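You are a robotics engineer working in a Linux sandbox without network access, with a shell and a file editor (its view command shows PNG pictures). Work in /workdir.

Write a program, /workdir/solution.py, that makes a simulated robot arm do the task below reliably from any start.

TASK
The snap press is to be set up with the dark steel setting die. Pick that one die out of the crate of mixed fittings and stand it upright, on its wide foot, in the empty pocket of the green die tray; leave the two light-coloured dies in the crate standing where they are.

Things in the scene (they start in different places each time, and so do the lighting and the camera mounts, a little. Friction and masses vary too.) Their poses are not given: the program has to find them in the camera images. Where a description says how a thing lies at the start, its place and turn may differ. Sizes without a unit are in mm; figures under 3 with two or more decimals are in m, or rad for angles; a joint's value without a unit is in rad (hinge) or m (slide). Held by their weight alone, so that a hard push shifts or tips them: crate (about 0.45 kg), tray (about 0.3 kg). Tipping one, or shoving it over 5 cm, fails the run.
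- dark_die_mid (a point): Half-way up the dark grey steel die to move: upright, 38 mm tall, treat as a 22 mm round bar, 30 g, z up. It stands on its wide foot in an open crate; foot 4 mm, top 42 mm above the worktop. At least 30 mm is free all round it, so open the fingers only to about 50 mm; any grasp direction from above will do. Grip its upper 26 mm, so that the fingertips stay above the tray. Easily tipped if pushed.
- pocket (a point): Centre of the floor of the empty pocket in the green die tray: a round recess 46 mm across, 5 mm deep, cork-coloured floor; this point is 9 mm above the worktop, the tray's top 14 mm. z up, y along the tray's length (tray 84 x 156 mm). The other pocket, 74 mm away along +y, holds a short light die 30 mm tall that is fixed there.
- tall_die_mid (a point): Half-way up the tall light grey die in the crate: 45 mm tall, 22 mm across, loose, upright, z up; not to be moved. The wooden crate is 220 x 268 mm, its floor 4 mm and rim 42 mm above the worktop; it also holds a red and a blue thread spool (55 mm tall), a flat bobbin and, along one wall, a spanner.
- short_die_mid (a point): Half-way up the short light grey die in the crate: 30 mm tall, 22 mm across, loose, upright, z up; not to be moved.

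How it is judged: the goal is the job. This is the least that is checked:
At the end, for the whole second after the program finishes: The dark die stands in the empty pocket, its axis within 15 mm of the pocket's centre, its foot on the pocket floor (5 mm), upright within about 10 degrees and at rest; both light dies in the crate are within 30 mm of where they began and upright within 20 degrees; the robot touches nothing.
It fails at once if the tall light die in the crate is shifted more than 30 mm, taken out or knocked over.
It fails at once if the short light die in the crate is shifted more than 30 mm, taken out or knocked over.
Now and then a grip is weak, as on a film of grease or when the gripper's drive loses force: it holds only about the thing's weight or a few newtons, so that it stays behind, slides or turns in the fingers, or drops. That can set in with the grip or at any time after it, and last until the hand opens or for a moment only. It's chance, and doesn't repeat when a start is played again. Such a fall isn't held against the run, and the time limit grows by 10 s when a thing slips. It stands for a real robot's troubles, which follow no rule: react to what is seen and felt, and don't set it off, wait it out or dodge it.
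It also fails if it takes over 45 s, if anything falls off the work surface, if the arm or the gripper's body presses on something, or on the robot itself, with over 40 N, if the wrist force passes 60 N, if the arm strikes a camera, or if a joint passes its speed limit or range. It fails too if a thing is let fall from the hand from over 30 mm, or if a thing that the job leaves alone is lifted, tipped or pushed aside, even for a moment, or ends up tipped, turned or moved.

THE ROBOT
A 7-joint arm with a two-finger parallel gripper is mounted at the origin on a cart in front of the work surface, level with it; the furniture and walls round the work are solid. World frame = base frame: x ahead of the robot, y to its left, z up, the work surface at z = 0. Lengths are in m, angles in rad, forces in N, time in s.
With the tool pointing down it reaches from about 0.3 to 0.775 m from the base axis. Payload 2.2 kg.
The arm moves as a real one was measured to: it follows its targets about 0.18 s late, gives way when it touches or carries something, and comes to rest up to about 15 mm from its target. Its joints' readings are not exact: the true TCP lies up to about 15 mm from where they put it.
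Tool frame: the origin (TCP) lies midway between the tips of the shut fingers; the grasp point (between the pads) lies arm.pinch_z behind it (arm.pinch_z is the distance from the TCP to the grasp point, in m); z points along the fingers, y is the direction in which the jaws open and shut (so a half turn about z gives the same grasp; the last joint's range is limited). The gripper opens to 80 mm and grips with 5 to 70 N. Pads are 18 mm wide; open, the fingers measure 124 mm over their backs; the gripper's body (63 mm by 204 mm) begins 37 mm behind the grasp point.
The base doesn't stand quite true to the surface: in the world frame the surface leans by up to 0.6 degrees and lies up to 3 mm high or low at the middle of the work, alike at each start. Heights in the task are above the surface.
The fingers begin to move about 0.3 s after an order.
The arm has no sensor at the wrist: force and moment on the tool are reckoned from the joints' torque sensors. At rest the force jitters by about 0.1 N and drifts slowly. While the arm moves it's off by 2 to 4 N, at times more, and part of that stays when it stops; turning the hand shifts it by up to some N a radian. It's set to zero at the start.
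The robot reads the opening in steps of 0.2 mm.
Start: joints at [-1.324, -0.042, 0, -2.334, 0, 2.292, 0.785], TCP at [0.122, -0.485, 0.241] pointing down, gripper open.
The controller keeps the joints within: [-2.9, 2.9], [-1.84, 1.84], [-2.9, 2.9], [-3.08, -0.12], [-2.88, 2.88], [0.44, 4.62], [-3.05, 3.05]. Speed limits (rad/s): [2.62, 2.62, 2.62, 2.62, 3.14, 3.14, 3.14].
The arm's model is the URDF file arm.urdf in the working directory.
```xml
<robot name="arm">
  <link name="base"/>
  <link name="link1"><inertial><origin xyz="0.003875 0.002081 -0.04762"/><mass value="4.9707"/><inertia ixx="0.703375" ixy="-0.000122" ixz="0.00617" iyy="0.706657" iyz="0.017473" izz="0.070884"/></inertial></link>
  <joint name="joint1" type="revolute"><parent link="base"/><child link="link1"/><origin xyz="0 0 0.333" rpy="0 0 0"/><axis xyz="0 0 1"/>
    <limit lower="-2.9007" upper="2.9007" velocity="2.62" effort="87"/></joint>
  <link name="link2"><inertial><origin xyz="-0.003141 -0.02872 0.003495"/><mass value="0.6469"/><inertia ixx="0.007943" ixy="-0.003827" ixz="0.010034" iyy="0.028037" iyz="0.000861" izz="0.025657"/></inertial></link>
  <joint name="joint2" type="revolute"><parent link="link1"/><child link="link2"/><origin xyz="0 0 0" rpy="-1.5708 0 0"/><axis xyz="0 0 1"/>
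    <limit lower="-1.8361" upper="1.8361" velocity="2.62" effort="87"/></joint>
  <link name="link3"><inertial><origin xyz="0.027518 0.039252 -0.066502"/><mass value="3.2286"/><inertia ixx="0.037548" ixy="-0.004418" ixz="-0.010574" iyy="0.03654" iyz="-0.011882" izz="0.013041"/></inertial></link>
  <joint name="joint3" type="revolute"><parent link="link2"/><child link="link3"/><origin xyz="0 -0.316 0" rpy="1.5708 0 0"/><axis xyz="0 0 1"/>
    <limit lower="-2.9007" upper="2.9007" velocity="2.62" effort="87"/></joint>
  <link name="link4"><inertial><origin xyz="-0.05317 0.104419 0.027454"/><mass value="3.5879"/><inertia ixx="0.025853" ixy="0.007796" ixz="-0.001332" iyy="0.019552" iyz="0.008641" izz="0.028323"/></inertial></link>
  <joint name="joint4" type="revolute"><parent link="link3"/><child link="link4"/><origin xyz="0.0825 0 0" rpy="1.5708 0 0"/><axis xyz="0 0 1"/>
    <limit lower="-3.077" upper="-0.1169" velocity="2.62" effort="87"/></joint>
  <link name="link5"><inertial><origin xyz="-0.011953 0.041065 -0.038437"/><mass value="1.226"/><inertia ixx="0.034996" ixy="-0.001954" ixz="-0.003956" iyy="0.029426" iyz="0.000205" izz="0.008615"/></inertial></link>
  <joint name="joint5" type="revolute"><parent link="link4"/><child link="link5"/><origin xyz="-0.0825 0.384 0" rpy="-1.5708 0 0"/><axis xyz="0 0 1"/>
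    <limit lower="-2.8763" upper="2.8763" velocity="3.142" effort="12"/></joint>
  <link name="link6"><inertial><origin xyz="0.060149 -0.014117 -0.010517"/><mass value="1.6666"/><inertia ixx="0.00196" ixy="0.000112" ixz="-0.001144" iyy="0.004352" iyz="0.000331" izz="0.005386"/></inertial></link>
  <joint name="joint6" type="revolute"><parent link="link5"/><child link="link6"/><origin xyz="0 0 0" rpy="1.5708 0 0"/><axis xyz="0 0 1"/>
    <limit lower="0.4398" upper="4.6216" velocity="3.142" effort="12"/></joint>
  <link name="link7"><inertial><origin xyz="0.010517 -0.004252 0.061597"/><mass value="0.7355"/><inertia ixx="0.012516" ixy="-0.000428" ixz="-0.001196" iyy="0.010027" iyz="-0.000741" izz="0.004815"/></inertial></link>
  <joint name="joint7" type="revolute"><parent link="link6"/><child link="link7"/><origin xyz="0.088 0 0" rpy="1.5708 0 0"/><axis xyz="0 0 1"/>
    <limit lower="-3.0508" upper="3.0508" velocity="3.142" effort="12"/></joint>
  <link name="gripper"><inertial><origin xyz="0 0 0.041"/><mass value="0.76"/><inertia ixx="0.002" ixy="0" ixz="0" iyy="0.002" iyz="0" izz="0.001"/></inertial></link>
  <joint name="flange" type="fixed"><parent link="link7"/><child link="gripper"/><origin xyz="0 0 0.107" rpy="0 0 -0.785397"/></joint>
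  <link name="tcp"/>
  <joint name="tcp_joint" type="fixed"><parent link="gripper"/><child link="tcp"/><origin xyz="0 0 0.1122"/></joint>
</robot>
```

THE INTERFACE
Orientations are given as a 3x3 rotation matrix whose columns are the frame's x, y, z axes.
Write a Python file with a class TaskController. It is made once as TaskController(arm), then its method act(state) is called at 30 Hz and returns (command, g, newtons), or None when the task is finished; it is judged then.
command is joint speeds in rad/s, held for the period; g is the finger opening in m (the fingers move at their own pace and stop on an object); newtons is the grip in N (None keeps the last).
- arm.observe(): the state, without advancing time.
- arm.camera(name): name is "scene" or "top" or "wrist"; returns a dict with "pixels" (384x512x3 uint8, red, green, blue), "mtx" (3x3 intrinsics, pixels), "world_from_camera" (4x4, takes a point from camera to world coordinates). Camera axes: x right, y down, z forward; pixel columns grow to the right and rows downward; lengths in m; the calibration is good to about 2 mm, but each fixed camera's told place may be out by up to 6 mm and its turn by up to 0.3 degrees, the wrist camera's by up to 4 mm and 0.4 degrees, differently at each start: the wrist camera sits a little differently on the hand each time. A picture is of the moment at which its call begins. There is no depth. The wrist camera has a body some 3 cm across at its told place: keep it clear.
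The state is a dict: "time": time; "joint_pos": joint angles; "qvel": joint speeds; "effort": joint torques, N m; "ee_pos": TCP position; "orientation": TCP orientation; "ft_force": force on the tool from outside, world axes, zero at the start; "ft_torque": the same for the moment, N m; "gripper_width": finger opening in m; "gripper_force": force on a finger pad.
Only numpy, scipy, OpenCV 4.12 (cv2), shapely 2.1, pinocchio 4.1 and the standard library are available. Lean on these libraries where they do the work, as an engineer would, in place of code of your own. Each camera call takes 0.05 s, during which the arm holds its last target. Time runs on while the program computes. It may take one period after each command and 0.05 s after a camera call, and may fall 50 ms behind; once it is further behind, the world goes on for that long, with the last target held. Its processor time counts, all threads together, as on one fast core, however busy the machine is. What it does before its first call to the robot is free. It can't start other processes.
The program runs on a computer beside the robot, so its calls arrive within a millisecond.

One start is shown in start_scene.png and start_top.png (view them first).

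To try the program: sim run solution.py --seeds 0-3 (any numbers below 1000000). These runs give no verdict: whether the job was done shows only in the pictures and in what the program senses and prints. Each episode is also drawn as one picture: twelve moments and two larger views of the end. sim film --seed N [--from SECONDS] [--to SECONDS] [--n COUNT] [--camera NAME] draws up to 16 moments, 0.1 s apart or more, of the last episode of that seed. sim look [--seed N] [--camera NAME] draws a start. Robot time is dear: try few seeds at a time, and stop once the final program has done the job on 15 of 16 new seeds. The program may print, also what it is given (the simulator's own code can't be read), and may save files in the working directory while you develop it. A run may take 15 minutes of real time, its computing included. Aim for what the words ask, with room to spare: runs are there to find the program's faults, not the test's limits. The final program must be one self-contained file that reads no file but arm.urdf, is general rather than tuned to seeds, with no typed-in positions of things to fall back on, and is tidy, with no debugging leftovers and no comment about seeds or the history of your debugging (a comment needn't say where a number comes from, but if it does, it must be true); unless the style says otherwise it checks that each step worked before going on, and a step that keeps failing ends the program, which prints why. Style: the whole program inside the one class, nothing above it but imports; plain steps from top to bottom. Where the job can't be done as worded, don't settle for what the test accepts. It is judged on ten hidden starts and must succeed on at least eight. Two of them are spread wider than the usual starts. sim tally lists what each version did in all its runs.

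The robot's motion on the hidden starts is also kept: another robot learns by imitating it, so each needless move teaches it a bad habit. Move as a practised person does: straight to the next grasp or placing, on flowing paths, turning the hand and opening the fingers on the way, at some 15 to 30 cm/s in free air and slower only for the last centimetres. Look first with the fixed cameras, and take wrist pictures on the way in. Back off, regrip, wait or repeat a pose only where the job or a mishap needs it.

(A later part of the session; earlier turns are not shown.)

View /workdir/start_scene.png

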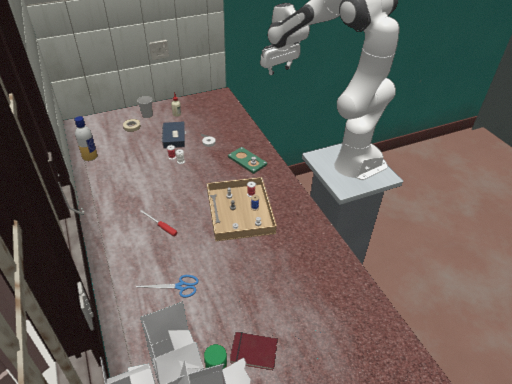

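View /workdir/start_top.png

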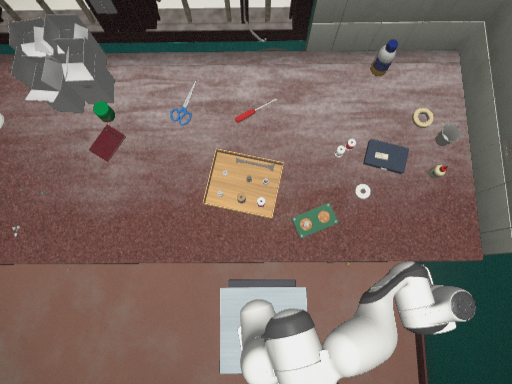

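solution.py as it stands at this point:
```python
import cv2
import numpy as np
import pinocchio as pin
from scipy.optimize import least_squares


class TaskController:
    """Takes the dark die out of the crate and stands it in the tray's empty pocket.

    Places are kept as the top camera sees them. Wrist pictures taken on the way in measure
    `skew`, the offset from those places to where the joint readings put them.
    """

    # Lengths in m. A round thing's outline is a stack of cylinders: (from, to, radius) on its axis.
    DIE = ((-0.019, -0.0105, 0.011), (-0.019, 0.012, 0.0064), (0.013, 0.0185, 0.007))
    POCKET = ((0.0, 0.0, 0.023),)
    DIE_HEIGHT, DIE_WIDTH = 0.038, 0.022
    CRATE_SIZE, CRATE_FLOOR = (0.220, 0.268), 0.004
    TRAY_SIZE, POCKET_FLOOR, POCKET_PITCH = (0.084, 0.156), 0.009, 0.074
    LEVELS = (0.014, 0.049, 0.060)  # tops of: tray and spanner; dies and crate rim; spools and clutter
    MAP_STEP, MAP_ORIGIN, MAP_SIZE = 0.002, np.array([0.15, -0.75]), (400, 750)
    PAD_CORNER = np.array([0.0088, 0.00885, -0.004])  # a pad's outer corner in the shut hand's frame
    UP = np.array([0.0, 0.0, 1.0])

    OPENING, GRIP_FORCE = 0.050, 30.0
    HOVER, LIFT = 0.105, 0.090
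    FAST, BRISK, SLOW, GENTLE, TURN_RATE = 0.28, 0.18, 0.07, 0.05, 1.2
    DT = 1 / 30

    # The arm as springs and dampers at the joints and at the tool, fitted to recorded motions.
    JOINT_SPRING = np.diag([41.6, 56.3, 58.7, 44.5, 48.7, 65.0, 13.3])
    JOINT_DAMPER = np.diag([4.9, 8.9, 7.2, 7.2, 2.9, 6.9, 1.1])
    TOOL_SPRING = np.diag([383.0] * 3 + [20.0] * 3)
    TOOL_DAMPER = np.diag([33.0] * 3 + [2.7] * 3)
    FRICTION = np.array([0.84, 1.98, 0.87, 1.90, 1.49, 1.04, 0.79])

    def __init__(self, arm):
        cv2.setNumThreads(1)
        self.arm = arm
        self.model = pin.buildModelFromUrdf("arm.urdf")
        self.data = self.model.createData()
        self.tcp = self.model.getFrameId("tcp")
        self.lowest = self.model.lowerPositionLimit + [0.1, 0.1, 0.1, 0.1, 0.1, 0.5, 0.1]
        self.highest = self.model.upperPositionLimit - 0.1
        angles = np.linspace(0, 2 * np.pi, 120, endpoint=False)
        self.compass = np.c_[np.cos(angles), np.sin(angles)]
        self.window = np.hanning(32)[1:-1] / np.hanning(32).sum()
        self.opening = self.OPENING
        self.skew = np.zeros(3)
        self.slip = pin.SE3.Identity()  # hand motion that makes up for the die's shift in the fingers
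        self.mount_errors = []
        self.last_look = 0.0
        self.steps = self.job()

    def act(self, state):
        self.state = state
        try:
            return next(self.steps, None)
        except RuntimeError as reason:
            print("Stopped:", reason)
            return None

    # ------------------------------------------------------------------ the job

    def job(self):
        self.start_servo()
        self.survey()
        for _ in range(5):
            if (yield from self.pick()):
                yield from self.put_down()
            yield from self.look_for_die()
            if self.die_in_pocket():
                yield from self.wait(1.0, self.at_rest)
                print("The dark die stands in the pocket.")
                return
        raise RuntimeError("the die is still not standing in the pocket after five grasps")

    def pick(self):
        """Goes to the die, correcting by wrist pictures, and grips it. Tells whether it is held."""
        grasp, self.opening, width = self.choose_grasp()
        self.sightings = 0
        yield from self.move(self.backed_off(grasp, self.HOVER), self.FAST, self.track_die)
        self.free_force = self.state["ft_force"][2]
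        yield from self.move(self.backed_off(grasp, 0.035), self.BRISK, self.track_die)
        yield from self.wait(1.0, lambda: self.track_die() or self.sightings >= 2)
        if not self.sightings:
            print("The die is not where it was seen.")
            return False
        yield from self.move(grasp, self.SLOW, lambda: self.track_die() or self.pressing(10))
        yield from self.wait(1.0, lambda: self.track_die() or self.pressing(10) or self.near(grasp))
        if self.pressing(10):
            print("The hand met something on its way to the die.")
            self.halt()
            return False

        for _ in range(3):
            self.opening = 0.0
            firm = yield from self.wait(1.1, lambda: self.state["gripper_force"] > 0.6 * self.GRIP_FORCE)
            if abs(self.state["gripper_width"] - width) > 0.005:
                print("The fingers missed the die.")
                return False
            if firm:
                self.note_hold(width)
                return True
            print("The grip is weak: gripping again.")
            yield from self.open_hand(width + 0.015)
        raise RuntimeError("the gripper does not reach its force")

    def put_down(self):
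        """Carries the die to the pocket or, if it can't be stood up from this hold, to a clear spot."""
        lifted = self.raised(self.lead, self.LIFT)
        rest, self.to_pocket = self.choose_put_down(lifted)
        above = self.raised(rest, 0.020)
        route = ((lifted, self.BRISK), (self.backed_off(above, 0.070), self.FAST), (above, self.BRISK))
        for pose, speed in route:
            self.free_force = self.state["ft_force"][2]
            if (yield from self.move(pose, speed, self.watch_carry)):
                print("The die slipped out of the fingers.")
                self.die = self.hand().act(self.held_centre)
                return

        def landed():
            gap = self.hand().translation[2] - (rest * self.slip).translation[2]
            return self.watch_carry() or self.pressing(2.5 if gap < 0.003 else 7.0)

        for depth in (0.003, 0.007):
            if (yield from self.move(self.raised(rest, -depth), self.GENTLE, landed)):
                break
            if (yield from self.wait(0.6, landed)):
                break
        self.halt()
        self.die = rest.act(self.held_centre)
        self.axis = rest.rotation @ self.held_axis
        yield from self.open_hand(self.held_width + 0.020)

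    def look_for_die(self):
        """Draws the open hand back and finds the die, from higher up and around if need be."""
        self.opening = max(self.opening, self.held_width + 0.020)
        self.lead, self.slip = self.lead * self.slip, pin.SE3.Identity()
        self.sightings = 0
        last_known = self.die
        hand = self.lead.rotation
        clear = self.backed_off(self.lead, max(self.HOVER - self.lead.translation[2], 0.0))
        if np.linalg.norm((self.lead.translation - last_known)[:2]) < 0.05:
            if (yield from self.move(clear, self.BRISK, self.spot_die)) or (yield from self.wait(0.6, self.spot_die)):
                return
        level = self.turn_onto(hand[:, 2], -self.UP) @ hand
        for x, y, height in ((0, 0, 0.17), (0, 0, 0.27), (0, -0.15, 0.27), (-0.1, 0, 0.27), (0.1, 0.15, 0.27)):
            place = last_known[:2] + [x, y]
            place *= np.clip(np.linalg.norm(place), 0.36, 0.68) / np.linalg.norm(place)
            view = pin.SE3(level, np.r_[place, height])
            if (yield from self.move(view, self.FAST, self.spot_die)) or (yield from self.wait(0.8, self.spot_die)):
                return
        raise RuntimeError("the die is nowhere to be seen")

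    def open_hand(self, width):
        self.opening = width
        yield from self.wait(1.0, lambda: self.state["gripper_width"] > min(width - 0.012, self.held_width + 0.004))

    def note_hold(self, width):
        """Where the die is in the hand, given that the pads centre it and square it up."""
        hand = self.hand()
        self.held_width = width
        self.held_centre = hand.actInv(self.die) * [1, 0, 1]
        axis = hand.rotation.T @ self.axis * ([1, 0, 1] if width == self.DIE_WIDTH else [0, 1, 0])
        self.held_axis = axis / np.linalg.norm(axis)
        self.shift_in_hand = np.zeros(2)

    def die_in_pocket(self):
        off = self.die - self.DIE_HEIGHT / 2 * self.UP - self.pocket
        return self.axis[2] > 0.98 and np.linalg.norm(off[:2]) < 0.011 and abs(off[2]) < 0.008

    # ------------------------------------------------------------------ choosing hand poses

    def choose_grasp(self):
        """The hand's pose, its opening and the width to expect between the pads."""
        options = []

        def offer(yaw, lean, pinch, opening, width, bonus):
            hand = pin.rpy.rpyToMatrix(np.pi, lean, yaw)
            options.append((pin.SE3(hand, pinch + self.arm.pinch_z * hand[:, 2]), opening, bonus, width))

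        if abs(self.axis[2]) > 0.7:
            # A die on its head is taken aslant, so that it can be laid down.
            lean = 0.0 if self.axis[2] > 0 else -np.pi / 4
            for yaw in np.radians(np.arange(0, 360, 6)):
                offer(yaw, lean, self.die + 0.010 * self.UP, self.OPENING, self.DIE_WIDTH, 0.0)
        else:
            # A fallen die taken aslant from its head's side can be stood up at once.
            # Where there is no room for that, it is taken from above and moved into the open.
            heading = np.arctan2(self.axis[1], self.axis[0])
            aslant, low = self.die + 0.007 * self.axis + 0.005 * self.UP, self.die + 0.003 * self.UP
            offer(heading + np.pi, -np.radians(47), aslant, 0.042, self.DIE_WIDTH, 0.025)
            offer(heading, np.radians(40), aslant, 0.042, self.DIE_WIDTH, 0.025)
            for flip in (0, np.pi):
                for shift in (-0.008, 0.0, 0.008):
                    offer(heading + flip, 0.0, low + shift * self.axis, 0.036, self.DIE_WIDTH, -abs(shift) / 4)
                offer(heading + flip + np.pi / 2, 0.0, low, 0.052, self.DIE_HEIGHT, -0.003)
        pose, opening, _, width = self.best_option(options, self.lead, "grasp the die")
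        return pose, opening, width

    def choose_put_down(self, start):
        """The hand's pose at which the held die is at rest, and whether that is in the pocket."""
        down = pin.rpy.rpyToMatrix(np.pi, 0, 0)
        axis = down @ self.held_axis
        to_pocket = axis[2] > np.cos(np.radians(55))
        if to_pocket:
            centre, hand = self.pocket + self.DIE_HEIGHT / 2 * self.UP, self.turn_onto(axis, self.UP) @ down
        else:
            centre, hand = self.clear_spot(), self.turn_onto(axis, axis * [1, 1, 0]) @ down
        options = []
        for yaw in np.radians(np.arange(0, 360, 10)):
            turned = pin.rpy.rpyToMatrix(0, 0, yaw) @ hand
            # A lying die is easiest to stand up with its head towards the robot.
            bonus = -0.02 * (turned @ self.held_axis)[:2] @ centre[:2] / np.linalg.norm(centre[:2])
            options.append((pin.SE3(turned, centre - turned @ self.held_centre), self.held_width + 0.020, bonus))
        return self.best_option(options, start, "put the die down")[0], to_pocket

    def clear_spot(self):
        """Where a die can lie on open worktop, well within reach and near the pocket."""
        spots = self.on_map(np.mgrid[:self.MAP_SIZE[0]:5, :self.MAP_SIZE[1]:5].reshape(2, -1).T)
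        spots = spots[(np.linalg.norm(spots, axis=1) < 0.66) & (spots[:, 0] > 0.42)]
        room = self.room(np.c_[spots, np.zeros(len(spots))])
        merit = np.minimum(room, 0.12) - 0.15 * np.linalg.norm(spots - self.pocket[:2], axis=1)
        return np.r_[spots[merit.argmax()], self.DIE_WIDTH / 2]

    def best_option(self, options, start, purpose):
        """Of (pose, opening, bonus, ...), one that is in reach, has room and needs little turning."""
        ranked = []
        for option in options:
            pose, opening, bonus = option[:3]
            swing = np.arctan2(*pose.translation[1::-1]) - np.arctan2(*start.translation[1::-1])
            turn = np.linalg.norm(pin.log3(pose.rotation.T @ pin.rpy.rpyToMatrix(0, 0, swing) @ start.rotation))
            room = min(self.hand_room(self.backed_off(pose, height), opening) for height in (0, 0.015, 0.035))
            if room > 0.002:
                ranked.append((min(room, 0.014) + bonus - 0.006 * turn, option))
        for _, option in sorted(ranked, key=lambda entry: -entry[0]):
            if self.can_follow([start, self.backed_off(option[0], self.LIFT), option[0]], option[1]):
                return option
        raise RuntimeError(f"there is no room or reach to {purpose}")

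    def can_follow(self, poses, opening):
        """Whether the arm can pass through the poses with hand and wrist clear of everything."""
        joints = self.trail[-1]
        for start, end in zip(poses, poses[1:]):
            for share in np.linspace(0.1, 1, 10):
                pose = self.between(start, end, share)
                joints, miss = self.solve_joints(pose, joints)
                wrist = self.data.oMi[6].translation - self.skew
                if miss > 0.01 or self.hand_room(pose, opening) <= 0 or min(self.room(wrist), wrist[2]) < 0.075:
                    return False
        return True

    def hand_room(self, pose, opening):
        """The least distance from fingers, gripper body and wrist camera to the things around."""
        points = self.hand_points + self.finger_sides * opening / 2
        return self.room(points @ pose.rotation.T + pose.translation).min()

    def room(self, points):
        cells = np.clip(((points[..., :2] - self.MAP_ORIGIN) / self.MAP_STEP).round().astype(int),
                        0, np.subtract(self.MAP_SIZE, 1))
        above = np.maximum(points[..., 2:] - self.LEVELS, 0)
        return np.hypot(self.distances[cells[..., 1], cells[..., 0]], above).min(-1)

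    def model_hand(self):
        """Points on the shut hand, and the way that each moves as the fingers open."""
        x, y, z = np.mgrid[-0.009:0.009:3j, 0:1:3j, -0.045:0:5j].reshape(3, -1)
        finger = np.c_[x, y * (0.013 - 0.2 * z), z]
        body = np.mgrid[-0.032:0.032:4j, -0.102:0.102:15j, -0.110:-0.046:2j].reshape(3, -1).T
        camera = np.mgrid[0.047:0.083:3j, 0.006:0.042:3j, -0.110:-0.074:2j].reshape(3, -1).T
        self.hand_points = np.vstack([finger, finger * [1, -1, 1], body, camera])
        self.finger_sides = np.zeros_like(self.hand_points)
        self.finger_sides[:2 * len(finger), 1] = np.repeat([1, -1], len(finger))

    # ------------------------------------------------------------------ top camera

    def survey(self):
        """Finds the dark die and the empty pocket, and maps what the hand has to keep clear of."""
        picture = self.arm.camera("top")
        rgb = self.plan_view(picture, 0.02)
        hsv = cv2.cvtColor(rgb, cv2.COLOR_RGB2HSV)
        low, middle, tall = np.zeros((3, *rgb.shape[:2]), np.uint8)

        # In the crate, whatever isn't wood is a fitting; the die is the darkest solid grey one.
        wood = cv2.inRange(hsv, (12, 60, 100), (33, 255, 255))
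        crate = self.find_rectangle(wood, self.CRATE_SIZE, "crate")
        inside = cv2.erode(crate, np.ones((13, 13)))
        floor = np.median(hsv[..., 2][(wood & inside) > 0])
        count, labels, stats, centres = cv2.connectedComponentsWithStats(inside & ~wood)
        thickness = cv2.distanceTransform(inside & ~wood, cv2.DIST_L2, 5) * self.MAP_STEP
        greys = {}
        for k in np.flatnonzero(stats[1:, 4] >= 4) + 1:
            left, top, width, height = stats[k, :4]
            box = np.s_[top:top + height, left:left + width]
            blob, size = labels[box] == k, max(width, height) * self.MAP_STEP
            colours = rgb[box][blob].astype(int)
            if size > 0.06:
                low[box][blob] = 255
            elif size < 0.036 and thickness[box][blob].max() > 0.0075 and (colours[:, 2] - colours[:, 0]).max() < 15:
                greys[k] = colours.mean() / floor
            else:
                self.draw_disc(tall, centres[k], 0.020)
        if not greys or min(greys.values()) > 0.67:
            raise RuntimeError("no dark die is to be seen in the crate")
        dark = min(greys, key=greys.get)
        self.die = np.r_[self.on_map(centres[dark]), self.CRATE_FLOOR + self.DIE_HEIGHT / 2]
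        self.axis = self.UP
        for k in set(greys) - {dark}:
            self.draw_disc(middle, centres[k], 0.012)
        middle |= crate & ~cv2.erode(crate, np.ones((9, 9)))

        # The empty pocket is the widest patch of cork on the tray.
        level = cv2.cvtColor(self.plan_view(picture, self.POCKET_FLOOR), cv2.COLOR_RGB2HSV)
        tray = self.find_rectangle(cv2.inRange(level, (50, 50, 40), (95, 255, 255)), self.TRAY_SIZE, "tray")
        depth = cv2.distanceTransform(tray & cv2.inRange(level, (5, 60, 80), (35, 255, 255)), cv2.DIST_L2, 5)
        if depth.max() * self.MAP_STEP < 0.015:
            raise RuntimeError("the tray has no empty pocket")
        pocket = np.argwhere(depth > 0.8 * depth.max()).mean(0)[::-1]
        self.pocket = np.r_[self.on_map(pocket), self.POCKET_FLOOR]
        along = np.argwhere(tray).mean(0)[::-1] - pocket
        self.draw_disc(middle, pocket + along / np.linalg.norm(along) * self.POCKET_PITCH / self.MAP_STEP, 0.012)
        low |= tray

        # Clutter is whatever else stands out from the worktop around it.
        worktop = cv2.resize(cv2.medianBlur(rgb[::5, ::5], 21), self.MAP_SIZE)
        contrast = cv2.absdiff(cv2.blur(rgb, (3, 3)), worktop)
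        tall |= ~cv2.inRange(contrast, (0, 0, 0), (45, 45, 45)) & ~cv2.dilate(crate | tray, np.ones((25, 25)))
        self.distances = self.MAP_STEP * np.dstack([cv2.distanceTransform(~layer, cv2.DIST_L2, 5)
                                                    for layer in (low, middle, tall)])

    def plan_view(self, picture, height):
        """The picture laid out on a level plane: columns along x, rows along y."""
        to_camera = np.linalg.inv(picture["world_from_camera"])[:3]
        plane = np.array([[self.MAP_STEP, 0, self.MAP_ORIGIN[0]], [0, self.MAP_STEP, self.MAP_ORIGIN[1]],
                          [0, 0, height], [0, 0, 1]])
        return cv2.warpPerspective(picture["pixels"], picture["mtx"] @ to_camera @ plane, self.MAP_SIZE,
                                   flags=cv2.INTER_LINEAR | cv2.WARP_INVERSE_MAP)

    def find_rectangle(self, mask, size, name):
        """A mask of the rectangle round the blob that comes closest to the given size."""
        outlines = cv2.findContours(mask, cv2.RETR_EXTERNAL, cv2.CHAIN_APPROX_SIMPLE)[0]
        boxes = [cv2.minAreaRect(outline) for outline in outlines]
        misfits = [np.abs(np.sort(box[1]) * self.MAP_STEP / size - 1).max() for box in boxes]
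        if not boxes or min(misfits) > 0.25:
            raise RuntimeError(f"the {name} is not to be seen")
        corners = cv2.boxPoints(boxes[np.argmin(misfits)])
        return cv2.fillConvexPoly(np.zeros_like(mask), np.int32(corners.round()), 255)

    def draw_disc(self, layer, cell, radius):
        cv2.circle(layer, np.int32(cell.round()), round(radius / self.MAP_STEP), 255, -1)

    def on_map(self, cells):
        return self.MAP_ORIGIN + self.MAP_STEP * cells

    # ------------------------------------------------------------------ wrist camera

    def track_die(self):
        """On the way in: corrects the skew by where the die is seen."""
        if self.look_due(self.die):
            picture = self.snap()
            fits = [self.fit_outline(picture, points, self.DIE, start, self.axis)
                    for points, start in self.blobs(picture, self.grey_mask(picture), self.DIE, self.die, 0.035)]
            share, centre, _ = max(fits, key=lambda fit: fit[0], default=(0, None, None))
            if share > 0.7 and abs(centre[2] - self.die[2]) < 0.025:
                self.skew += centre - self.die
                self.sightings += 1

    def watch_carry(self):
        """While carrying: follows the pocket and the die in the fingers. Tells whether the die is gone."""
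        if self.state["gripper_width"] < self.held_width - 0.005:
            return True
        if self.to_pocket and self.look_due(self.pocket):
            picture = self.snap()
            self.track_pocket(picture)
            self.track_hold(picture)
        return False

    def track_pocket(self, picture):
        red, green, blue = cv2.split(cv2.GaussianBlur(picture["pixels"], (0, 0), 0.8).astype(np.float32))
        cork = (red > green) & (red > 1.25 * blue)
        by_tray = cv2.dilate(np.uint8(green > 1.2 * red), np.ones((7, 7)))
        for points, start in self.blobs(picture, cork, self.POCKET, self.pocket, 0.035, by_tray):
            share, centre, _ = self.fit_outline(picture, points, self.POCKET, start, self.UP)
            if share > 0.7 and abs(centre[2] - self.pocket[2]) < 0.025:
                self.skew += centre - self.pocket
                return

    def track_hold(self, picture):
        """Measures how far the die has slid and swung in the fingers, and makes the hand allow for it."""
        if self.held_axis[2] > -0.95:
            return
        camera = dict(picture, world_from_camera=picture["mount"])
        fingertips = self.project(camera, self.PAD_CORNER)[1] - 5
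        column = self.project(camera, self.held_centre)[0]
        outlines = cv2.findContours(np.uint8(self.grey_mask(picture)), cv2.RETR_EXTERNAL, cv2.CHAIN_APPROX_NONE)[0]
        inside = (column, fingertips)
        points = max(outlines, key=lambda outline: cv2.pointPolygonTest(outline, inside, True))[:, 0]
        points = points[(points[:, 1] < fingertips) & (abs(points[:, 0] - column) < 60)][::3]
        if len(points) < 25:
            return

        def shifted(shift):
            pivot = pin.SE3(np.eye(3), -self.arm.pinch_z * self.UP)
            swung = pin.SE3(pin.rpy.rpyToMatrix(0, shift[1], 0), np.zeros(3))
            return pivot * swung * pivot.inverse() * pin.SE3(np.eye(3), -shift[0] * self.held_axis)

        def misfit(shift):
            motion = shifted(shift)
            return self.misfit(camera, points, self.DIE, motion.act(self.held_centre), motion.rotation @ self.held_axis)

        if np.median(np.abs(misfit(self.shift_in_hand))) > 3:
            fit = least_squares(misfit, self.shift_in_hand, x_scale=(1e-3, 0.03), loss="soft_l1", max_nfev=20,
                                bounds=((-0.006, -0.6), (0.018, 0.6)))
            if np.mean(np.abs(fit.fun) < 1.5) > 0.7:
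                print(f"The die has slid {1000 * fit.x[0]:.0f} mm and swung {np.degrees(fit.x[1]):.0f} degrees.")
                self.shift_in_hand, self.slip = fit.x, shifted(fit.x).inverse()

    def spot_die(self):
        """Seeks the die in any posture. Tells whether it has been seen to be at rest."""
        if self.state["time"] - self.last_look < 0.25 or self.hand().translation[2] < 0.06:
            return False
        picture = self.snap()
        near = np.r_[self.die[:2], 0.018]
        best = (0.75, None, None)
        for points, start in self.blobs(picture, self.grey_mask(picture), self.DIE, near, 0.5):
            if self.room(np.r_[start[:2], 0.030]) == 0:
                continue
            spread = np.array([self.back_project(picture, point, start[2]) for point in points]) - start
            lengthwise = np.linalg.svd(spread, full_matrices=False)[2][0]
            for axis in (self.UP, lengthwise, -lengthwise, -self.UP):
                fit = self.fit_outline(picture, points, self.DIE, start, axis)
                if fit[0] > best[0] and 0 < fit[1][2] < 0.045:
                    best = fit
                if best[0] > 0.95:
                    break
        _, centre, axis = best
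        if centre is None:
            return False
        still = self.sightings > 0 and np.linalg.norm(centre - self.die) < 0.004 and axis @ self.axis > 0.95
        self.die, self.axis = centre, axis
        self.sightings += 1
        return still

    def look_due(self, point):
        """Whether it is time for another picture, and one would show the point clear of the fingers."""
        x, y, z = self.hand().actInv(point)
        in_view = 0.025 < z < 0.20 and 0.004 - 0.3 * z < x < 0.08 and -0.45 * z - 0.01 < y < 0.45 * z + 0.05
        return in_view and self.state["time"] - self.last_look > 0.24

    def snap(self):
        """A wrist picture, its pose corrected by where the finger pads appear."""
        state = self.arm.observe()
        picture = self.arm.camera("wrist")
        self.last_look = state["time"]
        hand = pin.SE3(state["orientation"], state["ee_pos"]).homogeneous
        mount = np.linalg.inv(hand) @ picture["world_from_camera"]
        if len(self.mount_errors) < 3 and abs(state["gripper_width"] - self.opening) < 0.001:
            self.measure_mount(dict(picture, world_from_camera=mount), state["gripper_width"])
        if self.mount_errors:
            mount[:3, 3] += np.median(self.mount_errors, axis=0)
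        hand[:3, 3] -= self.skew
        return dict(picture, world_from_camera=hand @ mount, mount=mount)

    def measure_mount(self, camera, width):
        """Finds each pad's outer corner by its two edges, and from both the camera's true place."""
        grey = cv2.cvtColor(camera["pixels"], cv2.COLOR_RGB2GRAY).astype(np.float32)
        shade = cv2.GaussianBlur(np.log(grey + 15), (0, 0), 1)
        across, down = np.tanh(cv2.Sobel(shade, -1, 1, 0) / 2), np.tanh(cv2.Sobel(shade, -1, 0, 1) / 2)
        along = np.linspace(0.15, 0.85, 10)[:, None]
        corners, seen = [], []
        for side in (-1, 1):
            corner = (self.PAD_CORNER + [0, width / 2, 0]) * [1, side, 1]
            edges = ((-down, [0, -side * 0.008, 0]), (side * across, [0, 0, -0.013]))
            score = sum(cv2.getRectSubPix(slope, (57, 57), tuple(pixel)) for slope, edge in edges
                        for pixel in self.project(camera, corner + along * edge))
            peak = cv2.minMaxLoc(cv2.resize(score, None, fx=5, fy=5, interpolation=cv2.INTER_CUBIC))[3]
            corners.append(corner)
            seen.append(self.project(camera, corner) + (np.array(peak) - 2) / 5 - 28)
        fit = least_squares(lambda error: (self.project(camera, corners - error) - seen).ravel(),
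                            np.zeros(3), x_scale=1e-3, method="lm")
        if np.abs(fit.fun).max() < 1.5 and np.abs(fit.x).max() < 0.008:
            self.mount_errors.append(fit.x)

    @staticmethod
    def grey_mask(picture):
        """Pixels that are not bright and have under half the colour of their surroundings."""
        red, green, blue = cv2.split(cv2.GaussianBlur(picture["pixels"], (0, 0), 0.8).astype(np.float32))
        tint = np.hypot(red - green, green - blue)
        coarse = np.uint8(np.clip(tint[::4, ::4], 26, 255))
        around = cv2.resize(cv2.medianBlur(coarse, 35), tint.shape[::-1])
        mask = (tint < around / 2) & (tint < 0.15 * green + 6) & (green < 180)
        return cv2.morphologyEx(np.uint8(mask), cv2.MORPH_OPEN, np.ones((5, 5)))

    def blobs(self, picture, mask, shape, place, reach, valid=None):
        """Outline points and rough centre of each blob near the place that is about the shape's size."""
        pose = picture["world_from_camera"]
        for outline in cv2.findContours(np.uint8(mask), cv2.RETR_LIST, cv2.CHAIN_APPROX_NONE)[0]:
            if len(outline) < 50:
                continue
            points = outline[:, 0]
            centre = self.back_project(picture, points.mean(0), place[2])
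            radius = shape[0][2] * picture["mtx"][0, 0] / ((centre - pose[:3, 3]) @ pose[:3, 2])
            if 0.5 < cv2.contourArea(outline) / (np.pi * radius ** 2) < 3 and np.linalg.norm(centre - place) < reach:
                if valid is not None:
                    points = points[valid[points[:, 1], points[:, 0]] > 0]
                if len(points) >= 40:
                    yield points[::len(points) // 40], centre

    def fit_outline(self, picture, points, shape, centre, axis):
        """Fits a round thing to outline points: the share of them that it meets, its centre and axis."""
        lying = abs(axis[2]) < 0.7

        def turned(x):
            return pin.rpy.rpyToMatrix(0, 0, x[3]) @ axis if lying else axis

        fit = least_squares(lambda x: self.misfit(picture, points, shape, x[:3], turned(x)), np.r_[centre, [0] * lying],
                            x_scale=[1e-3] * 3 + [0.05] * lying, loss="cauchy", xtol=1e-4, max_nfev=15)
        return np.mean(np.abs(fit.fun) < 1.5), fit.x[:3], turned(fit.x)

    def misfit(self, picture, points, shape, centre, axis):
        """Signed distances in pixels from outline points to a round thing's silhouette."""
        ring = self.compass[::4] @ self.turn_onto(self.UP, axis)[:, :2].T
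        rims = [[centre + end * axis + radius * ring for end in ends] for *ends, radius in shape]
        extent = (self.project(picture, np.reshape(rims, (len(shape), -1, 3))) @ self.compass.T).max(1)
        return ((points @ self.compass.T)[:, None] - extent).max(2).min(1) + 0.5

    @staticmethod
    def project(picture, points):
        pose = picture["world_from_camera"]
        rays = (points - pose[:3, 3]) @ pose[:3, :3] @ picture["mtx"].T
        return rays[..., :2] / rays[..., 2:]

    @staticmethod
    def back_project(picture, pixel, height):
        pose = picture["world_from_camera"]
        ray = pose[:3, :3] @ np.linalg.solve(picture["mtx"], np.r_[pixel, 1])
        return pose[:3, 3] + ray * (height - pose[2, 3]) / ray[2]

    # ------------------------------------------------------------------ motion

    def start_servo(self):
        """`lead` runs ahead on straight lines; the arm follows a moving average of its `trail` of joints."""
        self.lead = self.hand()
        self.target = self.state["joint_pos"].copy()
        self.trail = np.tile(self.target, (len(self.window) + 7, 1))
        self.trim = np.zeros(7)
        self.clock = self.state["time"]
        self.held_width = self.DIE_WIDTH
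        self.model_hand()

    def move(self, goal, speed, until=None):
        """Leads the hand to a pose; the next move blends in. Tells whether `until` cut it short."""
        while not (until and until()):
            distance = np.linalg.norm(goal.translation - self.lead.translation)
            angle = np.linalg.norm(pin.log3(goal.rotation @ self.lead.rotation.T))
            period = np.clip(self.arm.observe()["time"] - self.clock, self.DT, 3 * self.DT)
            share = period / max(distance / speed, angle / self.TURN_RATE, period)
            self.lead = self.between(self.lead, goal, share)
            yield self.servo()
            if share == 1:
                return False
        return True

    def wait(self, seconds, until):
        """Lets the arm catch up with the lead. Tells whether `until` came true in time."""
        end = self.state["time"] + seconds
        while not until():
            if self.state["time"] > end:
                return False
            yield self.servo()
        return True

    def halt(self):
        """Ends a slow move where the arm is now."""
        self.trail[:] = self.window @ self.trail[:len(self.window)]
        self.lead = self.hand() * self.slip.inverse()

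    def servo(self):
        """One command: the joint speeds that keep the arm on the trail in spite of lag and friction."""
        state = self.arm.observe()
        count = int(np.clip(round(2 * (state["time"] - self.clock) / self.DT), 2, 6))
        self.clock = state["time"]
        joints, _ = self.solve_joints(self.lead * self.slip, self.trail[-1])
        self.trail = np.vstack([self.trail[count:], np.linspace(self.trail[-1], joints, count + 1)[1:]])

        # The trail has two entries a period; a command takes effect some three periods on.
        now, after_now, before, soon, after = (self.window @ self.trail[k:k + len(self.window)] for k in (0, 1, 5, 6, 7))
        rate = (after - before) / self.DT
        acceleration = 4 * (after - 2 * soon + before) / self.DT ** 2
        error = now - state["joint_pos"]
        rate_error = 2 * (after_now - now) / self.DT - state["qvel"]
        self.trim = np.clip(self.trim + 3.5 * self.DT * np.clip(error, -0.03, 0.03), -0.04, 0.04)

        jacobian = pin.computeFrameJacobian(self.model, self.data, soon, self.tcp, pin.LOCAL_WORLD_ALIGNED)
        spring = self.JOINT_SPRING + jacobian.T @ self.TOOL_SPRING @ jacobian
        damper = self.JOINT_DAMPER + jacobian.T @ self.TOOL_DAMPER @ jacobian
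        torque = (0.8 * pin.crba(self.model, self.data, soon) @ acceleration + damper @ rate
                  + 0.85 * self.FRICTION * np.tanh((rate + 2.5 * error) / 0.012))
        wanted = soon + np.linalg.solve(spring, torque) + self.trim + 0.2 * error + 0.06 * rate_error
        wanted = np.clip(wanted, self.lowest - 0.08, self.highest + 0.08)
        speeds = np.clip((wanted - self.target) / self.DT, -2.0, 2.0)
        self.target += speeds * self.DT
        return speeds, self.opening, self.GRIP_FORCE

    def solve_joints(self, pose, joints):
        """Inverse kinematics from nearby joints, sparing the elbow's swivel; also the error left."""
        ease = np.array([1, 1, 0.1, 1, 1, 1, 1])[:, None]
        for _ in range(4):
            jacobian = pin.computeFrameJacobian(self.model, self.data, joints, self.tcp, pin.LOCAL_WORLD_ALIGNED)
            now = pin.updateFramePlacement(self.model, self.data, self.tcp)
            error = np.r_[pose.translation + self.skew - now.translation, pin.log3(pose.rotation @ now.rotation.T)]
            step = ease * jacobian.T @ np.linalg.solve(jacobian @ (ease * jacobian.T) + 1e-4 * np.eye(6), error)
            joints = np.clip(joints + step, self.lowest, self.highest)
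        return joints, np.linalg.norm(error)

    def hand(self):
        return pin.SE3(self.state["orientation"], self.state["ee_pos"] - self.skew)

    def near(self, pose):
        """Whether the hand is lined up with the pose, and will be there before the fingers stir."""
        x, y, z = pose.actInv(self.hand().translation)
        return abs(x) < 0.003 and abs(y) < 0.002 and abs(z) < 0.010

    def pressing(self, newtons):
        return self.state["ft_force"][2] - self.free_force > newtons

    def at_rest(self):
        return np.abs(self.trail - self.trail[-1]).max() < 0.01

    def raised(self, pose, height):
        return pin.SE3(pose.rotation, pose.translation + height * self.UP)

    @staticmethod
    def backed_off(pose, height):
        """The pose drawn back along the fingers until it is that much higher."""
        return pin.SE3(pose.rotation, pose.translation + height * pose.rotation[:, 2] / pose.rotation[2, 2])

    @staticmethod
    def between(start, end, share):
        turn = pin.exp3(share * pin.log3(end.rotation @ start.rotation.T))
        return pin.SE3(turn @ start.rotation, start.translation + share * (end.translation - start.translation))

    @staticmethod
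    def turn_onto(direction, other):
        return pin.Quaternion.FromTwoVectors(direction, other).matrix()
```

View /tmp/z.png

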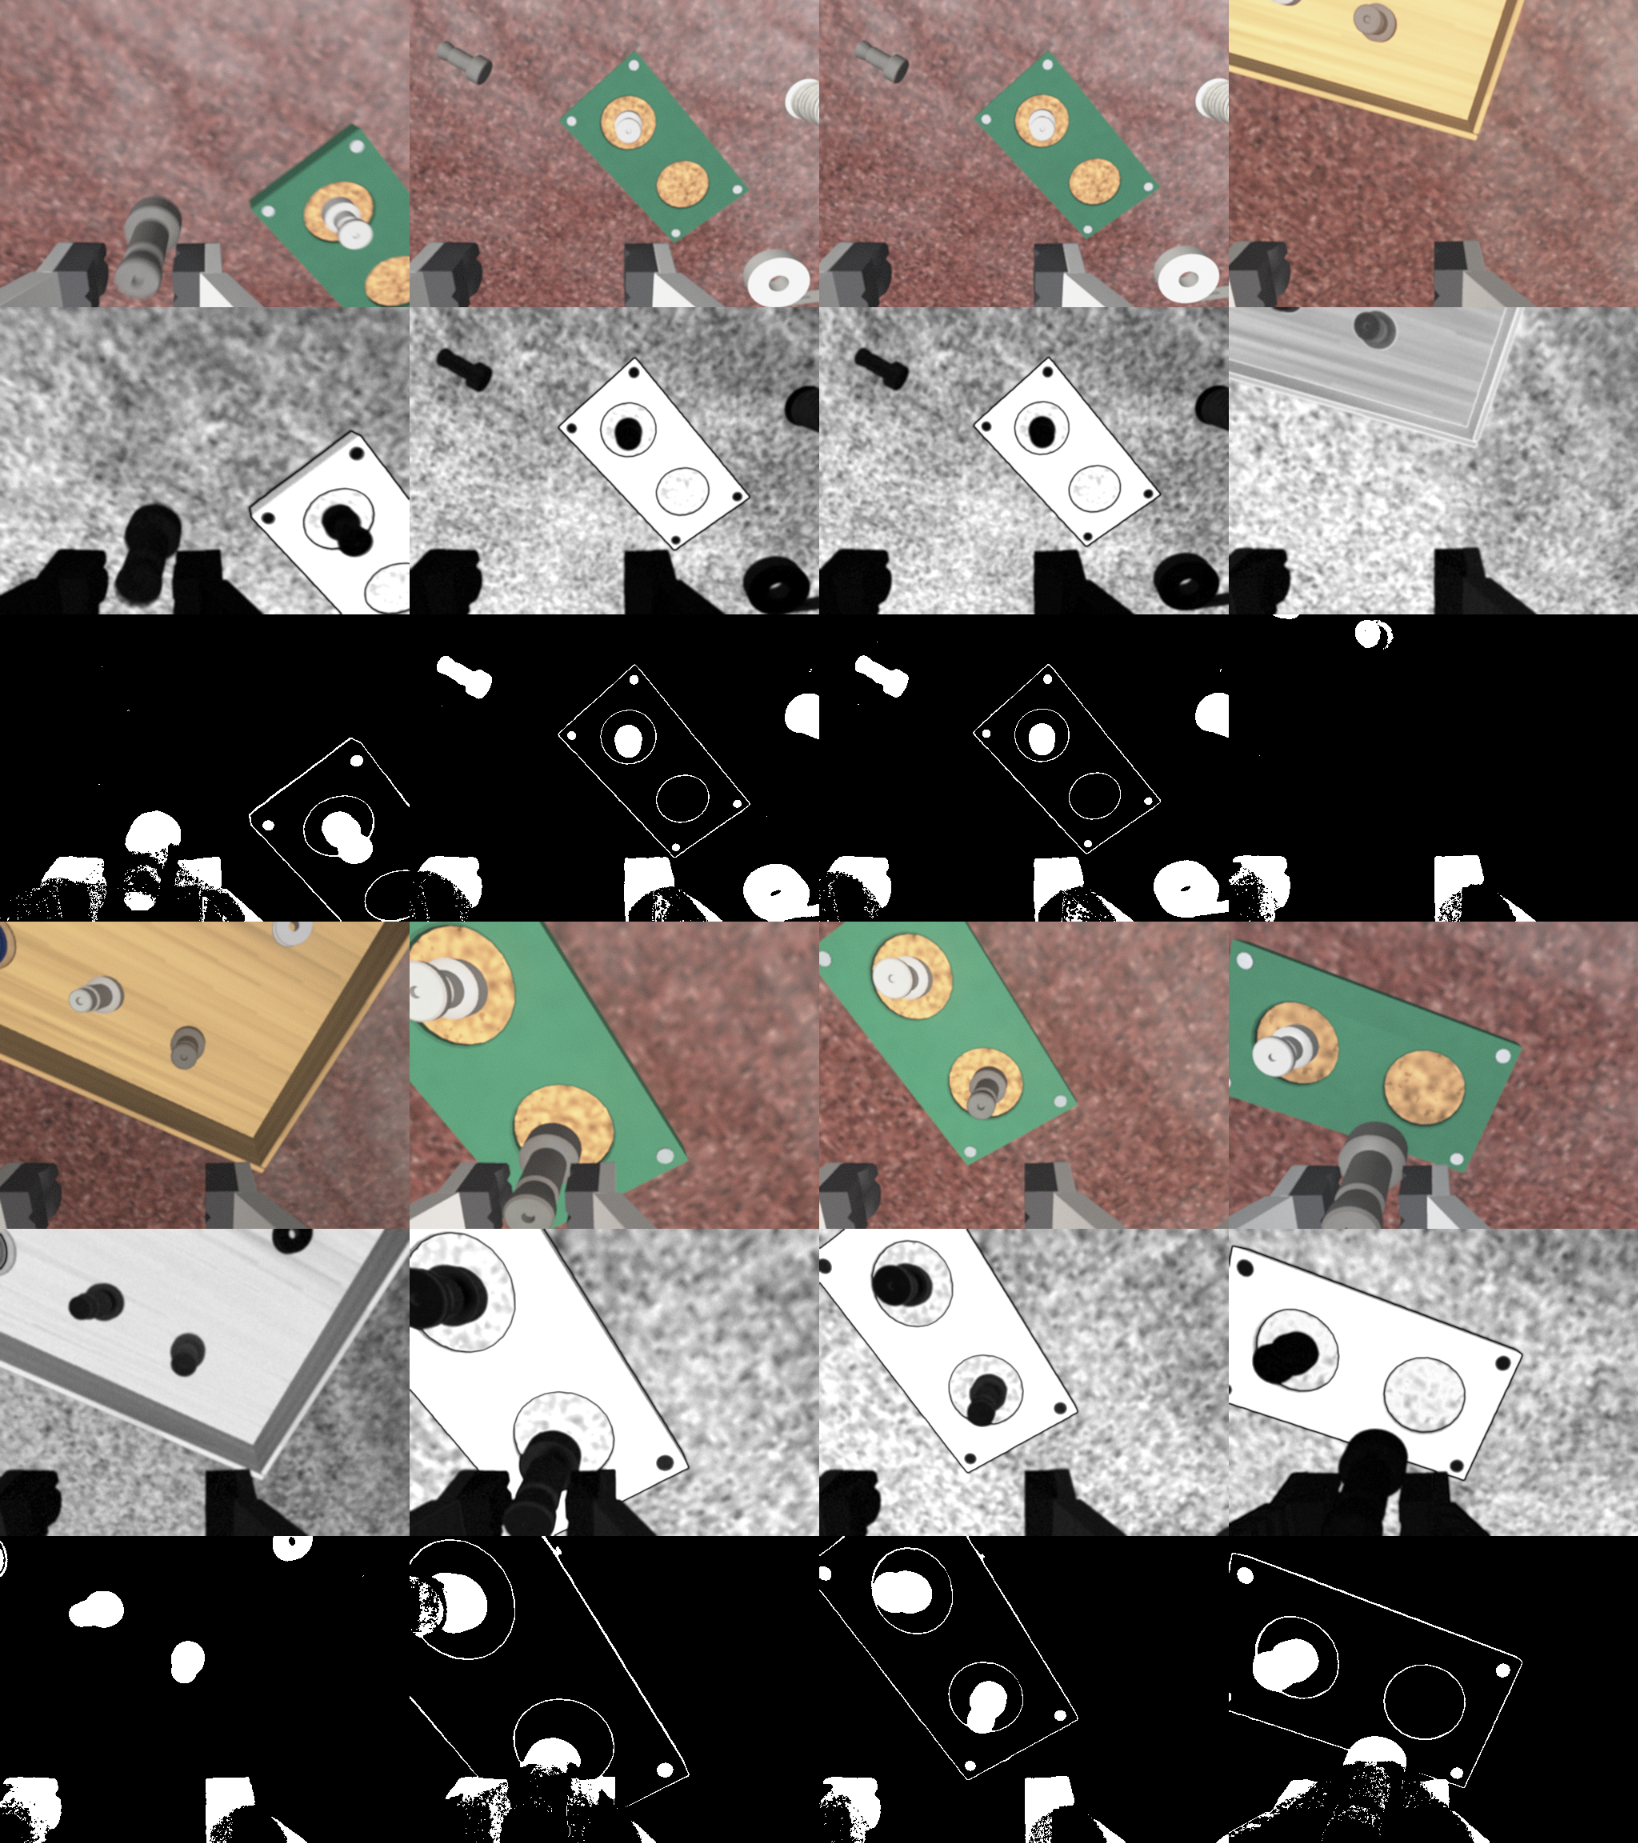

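```bash
cd /workdir; python - <<'E'
s=open('solution.py').read()
a=s.index("        lying = abs(axis[2]) < 0.7"); b=s.index("    def misfit(self, picture")
s=s[:a]+'''        def turned(x):
            return pin.rpy.rpyToMatrix(0, 0, x[3]) @ axis if len(x) > 3 else axis

        start = centre if abs(axis[2]) > 0.7 else np.r_[centre, 0]  # a lying thing's heading is fitted too
        fit = least_squares(lambda x: self.misfit(picture, points, shape, x[:3], turned(x)), start,
                            x_scale=[1e-3, 1e-3, 1e-3, 0.05][:len(start)], loss="cauchy", xtol=1e-4, max_nfev=15)
        return np.mean(np.abs(fit.fun) < 1.5), fit.x[:3], turned(fit.x)

'''+s[b:]
open('solution.py','w').write(s)
E
python /tmp/f.py
```

View /tmp/z.png

```text
survey 0.022917316999999993 grasp 0.014126595999999991 [0.87 0.5  0.  ]
 die 1.0 [ 5.21 -0.56  3.91]
 die 1.0 [ 6.46 -2.1   9.16]
 die 1.0 [ 7.07 -2.38  9.43]
 die 1.0 [ 6.69 -1.76  8.6 ]
 die 1.0 [ 6.25 -0.78  8.8 ]
 die 0.9767441860465116 [ 6.12 -0.68  8.38]
held [ 3.68  0.   -9.58] [-0.01 -0.   -1.  ]
The die has slid 1 mm and swung 16 degrees.
 carry [ 6.12 -0.68  8.38] 0.015019297000000043
 carry [ 4.06 -6.53  7.96] 0.008292278999999958
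 carry [ 3.16 -6.1   8.49] 0.00810129000000015
 carry [ 2.95 -5.65  8.35] 0.008832999999999869
 spot 1 [ 432.88 -228.88   27.38] [0. 0. 1.] True 0.02601366999999999
survey 0.019353001999999897 grasp 0.012781645000000008 [ 0.59  0.81 -0.  ]
 die 0.9782608695652174 [14.73 -5.66  0.33]
 die 1.0 [14.97 -9.23  4.56]
 die 1.0 [15.   -8.84  7.13]
 die 0.9375 [14.41 -7.99  7.75]
held [-0.31 -0.    1.51] [-0. -0. -1.]
 carry [14.41 -7.99  7.75] 0.00334962399999994
 carry [ 13.03 -14.47   9.13] 0.005578807000000019
 carry [ 12.22 -14.07   8.58] 0.005310166000000116
 carry [ 11.43 -13.67   8.24] 0.006041157000000075
 spot 1 [ 424.17 -158.69   23.89] [0. 0. 1.] True 0.024428949000000033
survey 0.022735506999999933 grasp 0.013025835000000097 [ 0.98  0.21 -0.  ]
 die 0.9302325581395349 [5.2  1.14 3.47]
 die 1.0 [ 6.06 -1.92  8.49]
 die 1.0 [ 6.16 -3.35  9.29]
 die 1.0 [ 4.81 -2.63  8.83]
 die 0.9772727272727273 [ 4.54 -2.05  9.93]
held [-0.11 -0.    0.72] [-0. -0. -1.]
 carry [ 4.54 -2.05  9.93] 0.003446634000000115
 spot 0 [571.49 311.58  23.  ] [0. 0. 1.] False 0.002217783000000084
 spot 1 [557.83 -53.15   9.97] [0.04 1.   0.  ] False 0.025318348999999962
 spot 1 [557.17 -48.13   5.76] [0.02 1.   0.  ] False 0.02918971300000006
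 spot 1 [557.75 -48.81   5.92] [0.02 1.   0.  ] False 0.02132252499999998
 spot 1 [557.42 -48.28   5.01] [0.02 1.   0.  ] False 0.02829707300000006
 spot 1 [557.55 -48.45   5.27] [0.05 1.   0.  ] False 0.026715141000000164
 spot 1 [557.42 -48.32   5.09] [0.05 1.   0.  ] False 0.026461649999999892
 spot 1 [557.31 -48.32   4.93] [0.02 1.   0.  ] False 0.019304201999999826
[-9.04  6.84 15.07 18.66  7.36] 0.5570415322695045 [-2.63 -2.11 -1.91 -2.08 -2.83 -2.61 -1.96 -2.32 -3.33 -2.93 -2.22 -1.92 -9.97 -2.88 -3.3  -3.55 -2.83 -2.74 -3.1 ]
```

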